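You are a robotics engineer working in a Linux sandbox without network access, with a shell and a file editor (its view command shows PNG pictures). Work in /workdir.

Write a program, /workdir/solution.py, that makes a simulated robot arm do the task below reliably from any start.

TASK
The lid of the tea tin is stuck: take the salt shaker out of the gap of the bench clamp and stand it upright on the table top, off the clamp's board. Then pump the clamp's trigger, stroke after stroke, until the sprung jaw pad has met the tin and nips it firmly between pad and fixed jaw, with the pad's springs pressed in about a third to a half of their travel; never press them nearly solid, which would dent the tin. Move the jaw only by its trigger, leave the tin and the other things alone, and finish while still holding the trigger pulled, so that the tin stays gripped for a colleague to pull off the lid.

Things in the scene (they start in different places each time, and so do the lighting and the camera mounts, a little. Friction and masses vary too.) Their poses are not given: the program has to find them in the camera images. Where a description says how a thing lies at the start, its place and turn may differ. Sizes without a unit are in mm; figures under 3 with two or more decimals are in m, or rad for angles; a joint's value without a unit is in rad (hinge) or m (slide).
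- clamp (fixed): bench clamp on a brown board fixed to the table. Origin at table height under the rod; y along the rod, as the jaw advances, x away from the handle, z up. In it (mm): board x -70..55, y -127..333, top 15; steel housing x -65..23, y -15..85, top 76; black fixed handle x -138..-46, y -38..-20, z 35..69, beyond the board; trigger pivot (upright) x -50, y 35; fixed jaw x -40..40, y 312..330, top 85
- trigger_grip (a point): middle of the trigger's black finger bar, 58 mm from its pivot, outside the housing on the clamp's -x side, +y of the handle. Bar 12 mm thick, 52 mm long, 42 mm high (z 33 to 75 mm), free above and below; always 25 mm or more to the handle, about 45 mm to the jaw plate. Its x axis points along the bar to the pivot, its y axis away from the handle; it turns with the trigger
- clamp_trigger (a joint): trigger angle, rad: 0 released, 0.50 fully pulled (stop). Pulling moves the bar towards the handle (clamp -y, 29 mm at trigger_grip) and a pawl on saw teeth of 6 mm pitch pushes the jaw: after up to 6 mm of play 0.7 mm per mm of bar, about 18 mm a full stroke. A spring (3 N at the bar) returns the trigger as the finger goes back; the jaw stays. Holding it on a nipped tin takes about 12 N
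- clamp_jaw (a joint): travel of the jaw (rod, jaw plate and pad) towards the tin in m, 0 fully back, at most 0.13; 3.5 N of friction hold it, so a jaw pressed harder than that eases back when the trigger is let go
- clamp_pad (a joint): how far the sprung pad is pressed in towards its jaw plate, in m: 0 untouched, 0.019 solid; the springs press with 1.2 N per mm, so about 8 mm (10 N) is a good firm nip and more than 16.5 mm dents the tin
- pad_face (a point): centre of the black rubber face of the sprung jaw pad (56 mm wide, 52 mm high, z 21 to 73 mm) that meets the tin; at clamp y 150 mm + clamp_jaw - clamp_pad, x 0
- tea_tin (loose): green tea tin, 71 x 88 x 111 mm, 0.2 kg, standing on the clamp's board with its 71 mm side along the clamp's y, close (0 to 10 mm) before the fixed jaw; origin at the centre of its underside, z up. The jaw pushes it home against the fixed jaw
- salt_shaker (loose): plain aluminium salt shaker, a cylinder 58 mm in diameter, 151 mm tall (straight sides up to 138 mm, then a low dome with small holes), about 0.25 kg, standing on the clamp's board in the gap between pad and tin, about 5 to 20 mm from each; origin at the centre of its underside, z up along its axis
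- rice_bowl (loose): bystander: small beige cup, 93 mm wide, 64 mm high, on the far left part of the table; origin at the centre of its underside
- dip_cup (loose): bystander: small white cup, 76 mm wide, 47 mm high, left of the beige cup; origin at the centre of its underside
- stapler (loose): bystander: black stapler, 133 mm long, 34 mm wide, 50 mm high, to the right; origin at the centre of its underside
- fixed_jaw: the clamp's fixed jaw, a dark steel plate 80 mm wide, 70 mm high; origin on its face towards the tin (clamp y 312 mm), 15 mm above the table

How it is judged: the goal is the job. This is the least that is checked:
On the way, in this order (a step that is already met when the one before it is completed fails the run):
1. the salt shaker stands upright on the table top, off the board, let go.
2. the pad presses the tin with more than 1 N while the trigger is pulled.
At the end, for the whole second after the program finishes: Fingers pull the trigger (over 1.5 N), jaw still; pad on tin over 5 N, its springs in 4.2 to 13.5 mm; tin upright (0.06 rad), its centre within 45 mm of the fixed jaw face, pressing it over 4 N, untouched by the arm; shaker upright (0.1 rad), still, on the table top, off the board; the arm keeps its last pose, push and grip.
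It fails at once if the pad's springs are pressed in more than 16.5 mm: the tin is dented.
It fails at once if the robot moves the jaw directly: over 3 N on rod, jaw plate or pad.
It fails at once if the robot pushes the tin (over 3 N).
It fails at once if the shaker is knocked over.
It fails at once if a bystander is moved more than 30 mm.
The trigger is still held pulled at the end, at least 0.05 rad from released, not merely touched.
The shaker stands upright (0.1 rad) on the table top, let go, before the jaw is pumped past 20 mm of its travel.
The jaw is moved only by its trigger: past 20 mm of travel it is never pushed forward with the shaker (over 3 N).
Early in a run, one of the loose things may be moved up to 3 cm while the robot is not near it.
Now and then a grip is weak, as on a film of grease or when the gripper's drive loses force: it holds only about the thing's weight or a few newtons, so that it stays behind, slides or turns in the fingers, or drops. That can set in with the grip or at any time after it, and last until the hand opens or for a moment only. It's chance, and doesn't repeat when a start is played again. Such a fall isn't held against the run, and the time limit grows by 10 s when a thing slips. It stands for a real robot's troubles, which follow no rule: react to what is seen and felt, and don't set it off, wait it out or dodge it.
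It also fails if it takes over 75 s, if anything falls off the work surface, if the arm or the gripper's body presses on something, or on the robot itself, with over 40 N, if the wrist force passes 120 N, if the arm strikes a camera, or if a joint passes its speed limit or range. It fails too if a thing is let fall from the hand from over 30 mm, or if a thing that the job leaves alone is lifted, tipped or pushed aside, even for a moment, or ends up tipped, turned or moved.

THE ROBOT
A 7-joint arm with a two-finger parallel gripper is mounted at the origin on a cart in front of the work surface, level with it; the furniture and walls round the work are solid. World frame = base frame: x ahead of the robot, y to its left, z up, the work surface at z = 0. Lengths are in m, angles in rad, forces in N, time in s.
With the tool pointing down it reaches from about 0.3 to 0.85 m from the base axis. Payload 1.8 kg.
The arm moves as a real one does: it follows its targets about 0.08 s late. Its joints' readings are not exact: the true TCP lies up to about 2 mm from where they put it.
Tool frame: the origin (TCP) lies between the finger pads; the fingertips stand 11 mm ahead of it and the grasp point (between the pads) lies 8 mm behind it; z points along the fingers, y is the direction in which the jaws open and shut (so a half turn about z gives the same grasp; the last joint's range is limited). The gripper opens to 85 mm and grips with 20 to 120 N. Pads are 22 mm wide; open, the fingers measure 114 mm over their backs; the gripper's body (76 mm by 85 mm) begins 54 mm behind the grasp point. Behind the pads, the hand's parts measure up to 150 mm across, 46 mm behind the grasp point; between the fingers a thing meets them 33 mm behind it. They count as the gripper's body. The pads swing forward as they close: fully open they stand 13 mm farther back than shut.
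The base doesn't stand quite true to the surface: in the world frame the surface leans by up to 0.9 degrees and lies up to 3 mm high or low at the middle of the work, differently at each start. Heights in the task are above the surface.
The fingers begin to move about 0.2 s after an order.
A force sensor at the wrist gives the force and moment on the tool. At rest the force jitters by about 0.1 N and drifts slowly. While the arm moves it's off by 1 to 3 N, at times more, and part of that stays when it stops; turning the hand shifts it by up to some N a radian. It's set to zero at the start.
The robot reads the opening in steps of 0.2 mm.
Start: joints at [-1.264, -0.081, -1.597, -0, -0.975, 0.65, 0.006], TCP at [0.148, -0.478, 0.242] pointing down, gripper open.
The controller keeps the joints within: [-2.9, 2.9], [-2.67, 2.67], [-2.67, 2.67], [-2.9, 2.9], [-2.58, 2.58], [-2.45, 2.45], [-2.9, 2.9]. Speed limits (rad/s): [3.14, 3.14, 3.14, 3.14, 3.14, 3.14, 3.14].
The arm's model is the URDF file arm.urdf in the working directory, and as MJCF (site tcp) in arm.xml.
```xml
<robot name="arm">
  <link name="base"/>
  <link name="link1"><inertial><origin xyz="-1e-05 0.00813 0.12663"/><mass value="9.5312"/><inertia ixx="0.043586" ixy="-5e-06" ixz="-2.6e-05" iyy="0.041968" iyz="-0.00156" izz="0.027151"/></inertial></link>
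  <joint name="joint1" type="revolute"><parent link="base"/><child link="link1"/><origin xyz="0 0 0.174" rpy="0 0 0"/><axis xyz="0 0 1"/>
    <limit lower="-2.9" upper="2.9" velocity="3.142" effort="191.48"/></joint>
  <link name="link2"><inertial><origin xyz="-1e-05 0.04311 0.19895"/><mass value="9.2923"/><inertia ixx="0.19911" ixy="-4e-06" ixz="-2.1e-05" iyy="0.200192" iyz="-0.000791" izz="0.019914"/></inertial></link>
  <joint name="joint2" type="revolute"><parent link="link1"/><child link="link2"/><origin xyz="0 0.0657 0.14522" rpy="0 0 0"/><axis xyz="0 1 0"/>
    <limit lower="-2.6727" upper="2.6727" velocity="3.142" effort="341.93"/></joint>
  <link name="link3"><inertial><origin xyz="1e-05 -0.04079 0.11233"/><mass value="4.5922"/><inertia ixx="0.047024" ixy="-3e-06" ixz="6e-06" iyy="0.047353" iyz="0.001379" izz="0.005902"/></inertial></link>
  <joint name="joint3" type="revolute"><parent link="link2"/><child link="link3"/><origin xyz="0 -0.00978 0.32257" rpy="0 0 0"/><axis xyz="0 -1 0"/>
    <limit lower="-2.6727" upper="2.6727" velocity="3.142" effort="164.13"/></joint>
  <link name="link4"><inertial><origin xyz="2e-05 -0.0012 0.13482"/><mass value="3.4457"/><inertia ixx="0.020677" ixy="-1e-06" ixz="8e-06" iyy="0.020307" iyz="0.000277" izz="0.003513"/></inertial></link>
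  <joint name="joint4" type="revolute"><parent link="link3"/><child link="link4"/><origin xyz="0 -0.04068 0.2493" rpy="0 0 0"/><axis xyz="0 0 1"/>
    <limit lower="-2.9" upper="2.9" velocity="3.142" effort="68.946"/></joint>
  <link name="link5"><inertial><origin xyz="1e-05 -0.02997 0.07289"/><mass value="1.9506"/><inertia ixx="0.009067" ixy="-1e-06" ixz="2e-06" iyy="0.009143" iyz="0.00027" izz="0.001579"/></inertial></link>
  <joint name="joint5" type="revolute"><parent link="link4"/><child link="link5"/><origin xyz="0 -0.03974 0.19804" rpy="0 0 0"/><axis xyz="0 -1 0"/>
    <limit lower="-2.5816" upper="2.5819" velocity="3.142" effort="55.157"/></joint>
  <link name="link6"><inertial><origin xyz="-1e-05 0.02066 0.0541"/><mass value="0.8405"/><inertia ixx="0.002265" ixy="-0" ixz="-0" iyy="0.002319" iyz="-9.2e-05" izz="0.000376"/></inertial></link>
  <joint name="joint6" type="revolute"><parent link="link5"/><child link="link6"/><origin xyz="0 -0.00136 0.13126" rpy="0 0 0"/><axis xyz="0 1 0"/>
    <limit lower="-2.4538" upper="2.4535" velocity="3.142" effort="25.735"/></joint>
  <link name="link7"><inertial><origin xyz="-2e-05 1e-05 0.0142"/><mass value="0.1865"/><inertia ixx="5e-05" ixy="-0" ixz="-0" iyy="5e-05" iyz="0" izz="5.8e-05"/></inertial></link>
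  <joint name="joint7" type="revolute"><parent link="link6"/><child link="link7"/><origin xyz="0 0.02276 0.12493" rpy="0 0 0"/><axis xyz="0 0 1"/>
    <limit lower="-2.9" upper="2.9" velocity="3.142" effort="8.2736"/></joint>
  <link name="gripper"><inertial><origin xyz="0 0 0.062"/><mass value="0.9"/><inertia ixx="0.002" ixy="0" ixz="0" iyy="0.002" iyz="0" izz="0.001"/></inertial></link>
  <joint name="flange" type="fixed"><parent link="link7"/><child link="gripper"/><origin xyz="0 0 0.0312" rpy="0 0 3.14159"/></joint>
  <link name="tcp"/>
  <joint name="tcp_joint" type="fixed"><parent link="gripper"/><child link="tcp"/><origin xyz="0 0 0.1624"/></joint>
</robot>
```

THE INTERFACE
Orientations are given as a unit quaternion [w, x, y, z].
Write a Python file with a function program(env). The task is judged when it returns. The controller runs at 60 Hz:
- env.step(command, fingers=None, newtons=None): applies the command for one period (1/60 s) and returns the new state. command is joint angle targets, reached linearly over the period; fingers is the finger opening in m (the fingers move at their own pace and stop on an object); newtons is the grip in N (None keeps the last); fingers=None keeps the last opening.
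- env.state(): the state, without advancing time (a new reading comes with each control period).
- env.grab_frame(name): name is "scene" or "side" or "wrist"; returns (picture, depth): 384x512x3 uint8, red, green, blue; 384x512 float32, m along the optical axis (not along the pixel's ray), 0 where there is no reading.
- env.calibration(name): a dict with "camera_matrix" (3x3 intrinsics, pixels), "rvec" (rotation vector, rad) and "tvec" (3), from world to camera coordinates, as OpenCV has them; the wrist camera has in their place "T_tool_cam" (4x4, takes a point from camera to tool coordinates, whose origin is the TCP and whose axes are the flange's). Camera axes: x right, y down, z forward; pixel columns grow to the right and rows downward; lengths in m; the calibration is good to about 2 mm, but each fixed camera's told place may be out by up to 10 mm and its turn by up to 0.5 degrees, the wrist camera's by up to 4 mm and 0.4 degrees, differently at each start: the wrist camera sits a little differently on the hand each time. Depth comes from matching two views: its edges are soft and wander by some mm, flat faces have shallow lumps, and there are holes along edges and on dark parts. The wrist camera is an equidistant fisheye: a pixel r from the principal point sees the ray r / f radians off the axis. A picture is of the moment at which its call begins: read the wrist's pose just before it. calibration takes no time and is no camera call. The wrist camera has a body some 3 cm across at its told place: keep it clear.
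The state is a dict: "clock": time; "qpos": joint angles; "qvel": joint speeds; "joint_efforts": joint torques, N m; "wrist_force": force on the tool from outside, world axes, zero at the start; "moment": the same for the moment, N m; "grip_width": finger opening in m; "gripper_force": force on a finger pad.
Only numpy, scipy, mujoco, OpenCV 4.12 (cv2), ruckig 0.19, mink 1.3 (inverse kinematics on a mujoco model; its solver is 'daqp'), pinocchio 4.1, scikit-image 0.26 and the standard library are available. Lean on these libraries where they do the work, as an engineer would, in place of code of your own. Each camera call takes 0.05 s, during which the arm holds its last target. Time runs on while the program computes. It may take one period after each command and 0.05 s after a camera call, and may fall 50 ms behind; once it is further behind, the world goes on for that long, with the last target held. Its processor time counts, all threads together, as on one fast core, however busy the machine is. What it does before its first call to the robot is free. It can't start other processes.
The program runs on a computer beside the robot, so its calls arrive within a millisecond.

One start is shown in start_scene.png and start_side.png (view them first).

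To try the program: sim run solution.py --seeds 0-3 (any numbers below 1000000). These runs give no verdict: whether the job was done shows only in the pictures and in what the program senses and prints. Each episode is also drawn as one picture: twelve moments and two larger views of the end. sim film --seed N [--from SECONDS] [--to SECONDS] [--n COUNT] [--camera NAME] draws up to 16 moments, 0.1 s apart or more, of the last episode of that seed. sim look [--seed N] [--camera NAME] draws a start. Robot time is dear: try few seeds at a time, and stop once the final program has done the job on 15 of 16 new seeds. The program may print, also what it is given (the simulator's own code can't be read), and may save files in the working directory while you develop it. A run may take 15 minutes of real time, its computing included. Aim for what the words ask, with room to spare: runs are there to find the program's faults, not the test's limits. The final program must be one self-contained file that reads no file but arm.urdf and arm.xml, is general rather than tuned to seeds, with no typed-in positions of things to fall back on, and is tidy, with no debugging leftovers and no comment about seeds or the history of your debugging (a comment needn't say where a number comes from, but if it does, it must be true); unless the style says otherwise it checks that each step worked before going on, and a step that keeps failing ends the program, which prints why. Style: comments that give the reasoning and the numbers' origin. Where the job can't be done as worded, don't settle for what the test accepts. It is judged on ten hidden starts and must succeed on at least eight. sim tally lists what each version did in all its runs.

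View /workdir/start_scene.png

View /workdir/start_side.png

```bash
cd /workdir; ls -la; cat arm.xml; sim --help; nproc
```

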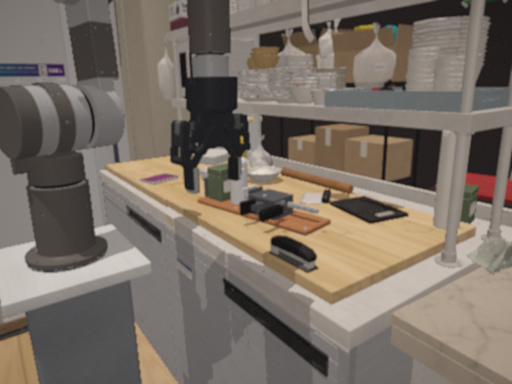

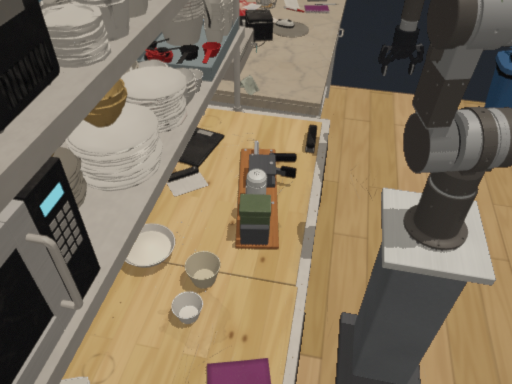

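```text
total 500
drwxr-xr-x  3 agent agent   4096 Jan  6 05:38 .
drwxr-xr-x 23 root  root    4096 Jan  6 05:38 ..
-rw-r--r--  1 agent agent   3495 Jan  1  1970 arm.urdf
-rw-r--r--  1 agent agent   2429 Jan  1  1970 arm.xml
drwxr-xr-x  2 agent agent   4096 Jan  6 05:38 pics
-rw-r--r--  1 agent agent 254238 Jan  1  1970 start_scene.png
-rw-r--r--  1 agent agent 233468 Jan  1  1970 start_side.png
<mujoco model="arm">
  <compiler angle="radian" eulerseq="XYZ"/>
  <worldbody>
    <body name="link1" pos="0 0 0.174" euler="0 0 0">
      <joint name="joint1" axis="0 0 1" range="-2.9 2.9" armature="3.29"/>
      <inertial pos="-1e-05 0.00813 0.12663" mass="9.5312" fullinertia="0.043586 0.041968 0.027151 -5e-06 -2.6e-05 -0.00156"/>
      <body name="link2" pos="0 0.0657 0.14522" euler="0 0 0">
        <joint name="joint2" axis="0 1 0" range="-2.6727 2.6727" armature="8.61"/>
        <inertial pos="-1e-05 0.04311 0.19895" mass="9.2923" fullinertia="0.19911 0.200192 0.019914 -4e-06 -2.1e-05 -0.000791"/>
        <body name="link3" pos="0 -0.00978 0.32257" euler="0 0 0">
          <joint name="joint3" axis="0 -1 0" range="-2.6727 2.6727" armature="2.92"/>
          <inertial pos="1e-05 -0.04079 0.11233" mass="4.5922" fullinertia="0.047024 0.047353 0.005902 -3e-06 6e-06 0.001379"/>
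          <body name="link4" pos="0 -0.04068 0.2493" euler="0 0 0">
            <joint name="joint4" axis="0 0 1" range="-2.9 2.9" armature="0.562"/>
            <inertial pos="2e-05 -0.0012 0.13482" mass="3.4457" fullinertia="0.020677 0.020307 0.003513 -1e-06 8e-06 0.000277"/>
            <body name="link5" pos="0 -0.03974 0.19804" euler="0 0 0">
              <joint name="joint5" axis="0 -1 0" range="-2.5816 2.5819" armature="0.531"/>
              <inertial pos="1e-05 -0.02997 0.07289" mass="1.9506" fullinertia="0.009067 0.009143 0.001579 -1e-06 2e-06 0.00027"/>
              <body name="link6" pos="0 -0.00136 0.13126" euler="0 0 0">
                <joint name="joint6" axis="0 1 0" range="-2.4538 2.4535" armature="0.187"/>
                <inertial pos="-1e-05 0.02066 0.0541" mass="0.8405" fullinertia="0.002265 0.002319 0.000376 -0 -0 -9.2e-05"/>
                <body name="link7" pos="0 0.02276 0.12493" euler="0 0 0">
                  <joint name="joint7" axis="0 0 1" range="-2.9 2.9" armature="0.0186"/>
                  <inertial pos="-2e-05 1e-05 0.0142" mass="0.1865" fullinertia="5e-05 5e-05 5.8e-05 -0 -0 0"/>
                  <body name="gripper" pos="0 0 0.0312" euler="0 0 3.14159">
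                    <inertial pos="0 0 0.062" mass="0.9" diaginertia="0.002 0.002 0.001"/>
                    <site name="tcp" pos="0 0 0.1624"/>
                  </body>
                </body>
              </body>
            </body>
          </body>
        </body>
      </body>
    </body>
  </worldbody>
</mujoco>usage: sim [-h] {run,look,film,tally} ...

positional arguments:
  {run,look,film,tally}

options:
  -h, --help            show this help message and exit
4
```

```bash
cd /workdir; ls pics; sim run --help; sim look --help; sim film --help; sim tally; which python python3; python3 -c "import cv2,mujoco,mink,ruckig;print('ok')"; python3 -c "import matplotlib"
```

```bash
cd /workdir; for s in 1 2 3; do sim look --seed $s; done; ls pics
```

```text
usage: sim run [-h] [--seeds SEEDS] [--film] program

positional arguments:
  program

options:
  -h, --help     show this help message and exit
  --seeds SEEDS
  --film
usage: sim look [-h] [--seed SEED] [--camera CAMERA]

options:
  -h, --help       show this help message and exit
  --seed SEED
  --camera CAMERA
usage: sim film [-h] [--seed SEED] [--from START] [--to STOP] [--n N]
                [--camera CAMERA]

options:
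  -h, --help       show this help message and exit
  --seed SEED
  --from START
  --to STOP
  --n N
  --camera CAMERA
no runs yet
/bin/python
/bin/python3
ok
Traceback (most recent call last):
  File "<string>", line 1, in <module>
    import matplotlib
ModuleNotFoundError: No module named 'matplotlib'
```

```text
picture: /workdir/pics/look_1.png
picture: /workdir/pics/look_2.png
picture: /workdir/pics/look_3.png
look_1.png
look_2.png
look_3.png
```

View /workdir/pics/look_1.png

View /workdir/pics/look_2.png

View /workdir/pics/look_3.png

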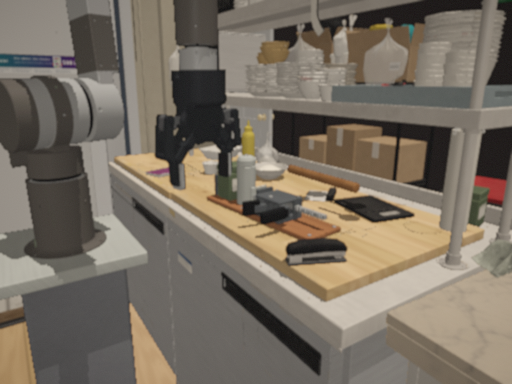

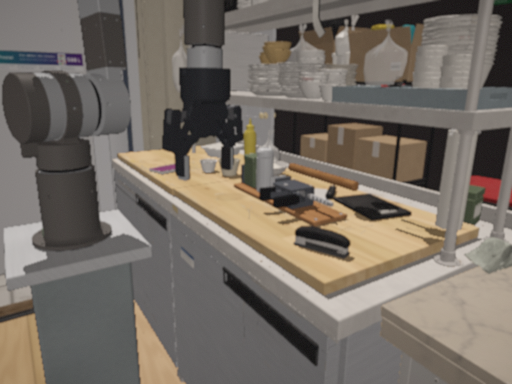

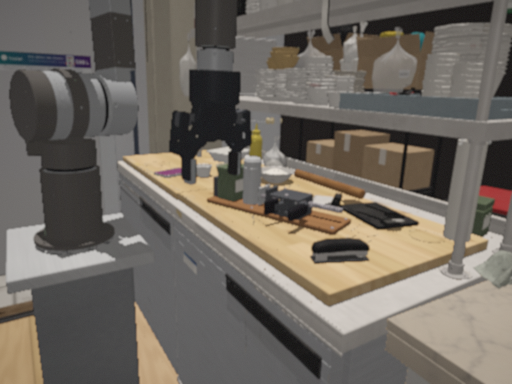

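```bash
cd /workdir; mkdir -p dev; cat > dev/p0.py <<'E'
import numpy as np, pickle, time
def program(env):
    d={'state':env.state()}
    for n in ('scene','side','wrist'):
        d[n]=(env.grab_frame(n),env.calibration(n))
        print(n,env.calibration(n))
    print(env.state())
    pickle.dump(d,open('/workdir/dev/s0_%d.pkl'%(time.time()*1000),'wb'))
E
sim run dev/p0.py --seeds 0-3; ls dev pics
```

```text
seed 0: ran (1.45 s)
  peaks (forces smoothed over 0.04 s; joint_speed as a share of its limit): {'wrist_N': 0.12, 'joint_speed': 0.0}
  printed:
    scene {'camera_matrix': array([[385.60814614,   0.        , 248.39058808],
           [  0.        , 385.60814614, 182.77610275],
           [  0.        ,   0.        ,   1.        ]]), 'rvec': array([ 1.74656813, -0.53583129,  0.36502644]), 'tvec': array([-0.43258279,  0.15911179,  0.97343458])}
    side {'camera_matrix': array([[434.02972443,   0.        , 254.5780381 ],
           [  0.        , 434.02972443, 195.33995884],
           [  0.        ,   0.        ,   1.        ]]), 'rvec': array([ 0.26356151, -2.78388855,  1.23241713]), 'tvec': array([0.53130177, 0.08969712, 1.31378848])}
    wrist {'camera_matrix': array([[299.73307923,   0.        , 254.94368314],
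           [  0.        , 299.73307923, 195.60636369],
           [  0.        ,   0.        ,   1.        ]]), 'T_tool_cam': array([[ 6.66082230e-04, -9.45004656e-01, -3.27056197e-01,
             8.30771375e-02],
           [ 9.99999771e-01,  5.90258848e-04,  3.31089024e-04,
            -3.19942959e-03],
           [-1.19832855e-04, -3.27056343e-01,  9.45004833e-01,
            -1.31023783e-01],
           [ 0.00000000e+00,  0.00000000e+00,  0.00000000e+00,
             1.00000000e+00]])}
    {'clock': 0.15, 'qpos': array([-1.26379084e+00, -7.56544950e-02, -1.59717339e+00,  1.32093835e-03,
           -9.77498057e-01,  6.50577167e-01,  6.19812567e-03]), 'qvel': array([ 0.00162986,  0.00139824,  0.00104163,  0.00109056,  0.00087366,
           -0.00037171, -0.00155845]), 'joint_efforts': array([-1.96801246e-01, -3.35746088e+01,  4.69934765e+01, -1.72305713e+00,
            2.27968403e+00, -3.02507960e-02, -2.99448872e-03]), 'wrist_force': array([ 0.04671027,  0.11429992, -0.05810104]), 'moment': array([-0.01262878, -0.00510339,  0.0009902 ]), 'gripper_force': 0.0, 'grip_width': 0.085481}
seed 1: ran (1.45 s)
  peaks (forces smoothed over 0.04 s; joint_speed as a share of its limit): {'wrist_N': 0.12, 'joint_speed': 0.0}
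  printed:
    scene {'camera_matrix': array([[385.60814614,   0.        , 248.39058808],
           [  0.        , 385.60814614, 182.77610275],
           [  0.        ,   0.        ,   1.        ]]), 'rvec': array([ 1.77115568, -0.52413598,  0.38436709]), 'tvec': array([-0.44899316,  0.15186842,  0.94621745])}
    side {'camera_matrix': array([[434.02972443,   0.        , 254.5780381 ],
           [  0.        , 434.02972443, 195.33995884],
           [  0.        ,   0.        ,   1.        ]]), 'rvec': array([ 0.24840908, -2.80887419,  1.23855932]), 'tvec': array([0.52789454, 0.08869704, 1.34344241])}
    wrist {'camera_matrix': array([[299.73307923,   0.        , 254.94368314],
           [  0.        , 299.73307923, 195.60636369],
           [  0.        ,   0.        ,   1.        ]]), 'T_tool_cam': array([[ 6.66082230e-04, -9.45004656e-01, -3.27056197e-01,
             8.30773982e-02],
           [ 9.99999771e-01,  5.90258848e-04,  3.31089024e-04,
            -3.20211998e-03],
           [-1.19832855e-04, -3.27056343e-01,  9.45004833e-01,
            -1.31023586e-01],
           [ 0.00000000e+00,  0.00000000e+00,  0.00000000e+00,
             1.00000000e+00]])}
    {'clock': 0.15, 'qpos': array([-1.26393239e+00, -7.56095004e-02, -1.59717513e+00,  1.25969304e-03,
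           -9.77474230e-01,  6.50540157e-01,  6.20073658e-03]), 'qvel': array([ 0.00155931,  0.00040624, -0.00108953,  0.0006617 ,  0.00060251,
           -0.00131557, -0.00065936]), 'joint_efforts': array([ 3.61517364e-01, -3.38458338e+01,  4.69882833e+01, -1.64069212e+00,
            2.26622228e+00, -2.92307921e-02,  1.96928901e-02]), 'wrist_force': array([ 0.04633728,  0.07694856, -0.01569147]), 'moment': array([ 0.00358604, -0.00632635,  0.00715158]), 'gripper_force': 0.0, 'grip_width': 0.085481}
seed 2: ran (1.45 s)
  peaks (forces smoothed over 0.04 s; joint_speed as a share of its limit): {'wrist_N': 0.89, 'joint_speed': 0.01}
  printed:
    scene {'camera_matrix': array([[385.60814614,   0.        , 248.39058808],
           [  0.        , 385.60814614, 182.77610275],
           [  0.        ,   0.        ,   1.        ]]), 'rvec': array([ 1.76270601, -0.50781787,  0.39562061]), 'tvec': array([-0.43616598,  0.1347716 ,  0.97306639])}
    side {'camera_matrix': array([[434.02972443,   0.        , 254.5780381 ],
           [  0.        , 434.02972443, 195.33995884],
           [  0.        ,   0.        ,   1.        ]]), 'rvec': array([ 0.25156244, -2.78469013,  1.19734229]), 'tvec': array([0.56840458, 0.07177448, 1.31776716])}
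    wrist {'camera_matrix': array([[299.73307923,   0.        , 254.94368314],
           [  0.        , 299.73307923, 195.60636369],
           [  0.        ,   0.        ,   1.        ]]), 'T_tool_cam': array([[ 6.66082230e-04, -9.45004656e-01, -3.27056197e-01,
             8.30760046e-02],
           [ 9.99999771e-01,  5.90258848e-04,  3.31089024e-04,
            -3.19973609e-03],
           [-1.19832855e-04, -3.27056343e-01,  9.45004833e-01,
            -1.31026128e-01],
           [ 0.00000000e+00,  0.00000000e+00,  0.00000000e+00,
             1.00000000e+00]])}
    {'clock': 0.15, 'qpos': array([-1.26370089e+00, -7.61937562e-02, -1.60846842e+00,  1.25020242e-03,
           -9.77131928e-01,  6.50340960e-01,  6.19943795e-03]), 'qvel': array([ 0.00157211,  0.00127297, -0.00296976,  0.00233363, -0.00182956,
           -0.00045405, -0.00079517]), 'joint_efforts': array([-2.90006804e-01, -3.32705779e+01,  3.69855304e+01, -1.75889738e+00,
            2.20787850e+00, -6.51844329e-03,  1.99950031e-02]), 'wrist_force': array([-0.00279668, -0.3860504 ,  0.52824594]), 'moment': array([-0.01726796, -0.01253499,  0.00923279]), 'gripper_force': 0.0, 'grip_width': 0.085481}
seed 3: ran (1.45 s)
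  peaks (forces smoothed over 0.04 s; joint_speed as a share of its limit): {'wrist_N': 0.88, 'joint_speed': 0.01}
  printed:
    scene {'camera_matrix': array([[385.60814614,   0.        , 248.39058808],
           [  0.        , 385.60814614, 182.77610275],
           [  0.        ,   0.        ,   1.        ]]), 'rvec': array([ 1.7734081 , -0.46366836,  0.41616857]), 'tvec': array([-0.42927069,  0.12523927,  0.96190073])}
    side {'camera_matrix': array([[434.02972443,   0.        , 254.5780381 ],
           [  0.        , 434.02972443, 195.33995884],
           [  0.        ,   0.        ,   1.        ]]), 'rvec': array([ 0.33395549, -2.77811821,  1.2169742 ]), 'tvec': array([0.54504348, 0.09708386, 1.31118813])}
    wrist {'camera_matrix': array([[299.73307923,   0.        , 254.94368314],
           [  0.        , 299.73307923, 195.60636369],
           [  0.        ,   0.        ,   1.        ]]), 'T_tool_cam': array([[ 6.66082230e-04, -9.45004656e-01, -3.27056197e-01,
             8.30773540e-02],
           [ 9.99999771e-01,  5.90258848e-04,  3.31089024e-04,
            -3.19915000e-03],
           [-1.19832855e-04, -3.27056343e-01,  9.45004833e-01,
            -1.31023309e-01],
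           [ 0.00000000e+00,  0.00000000e+00,  0.00000000e+00,
             1.00000000e+00]])}
    {'clock': 0.15, 'qpos': array([-1.26364112e+00, -7.61144445e-02, -1.60845397e+00,  1.28914527e-03,
           -9.77086825e-01,  6.50260562e-01,  6.19846696e-03]), 'qvel': array([ 0.00239806,  0.00111795, -0.00138942,  0.00125489, -0.00182244,
            0.001331  ,  0.000314  ]), 'joint_efforts': array([-5.01967390e-01, -3.37266944e+01,  3.69636940e+01, -1.81881472e+00,
            2.11701777e+00,  5.78918917e-02,  1.23297685e-02]), 'wrist_force': array([ 0.00424888, -0.38314881,  0.36215082]), 'moment': array([-0.01206373,  0.0016055 , -0.00066684]), 'gripper_force': 0.0, 'grip_width': 0.085481}
4 run
dev:
p0.py
s0_1799216316596.pkl
s0_1799216316632.pkl
s0_1799216316666.pkl
s0_1799216317165.pkl

pics:
look_1.png
look_2.png
look_3.png
```

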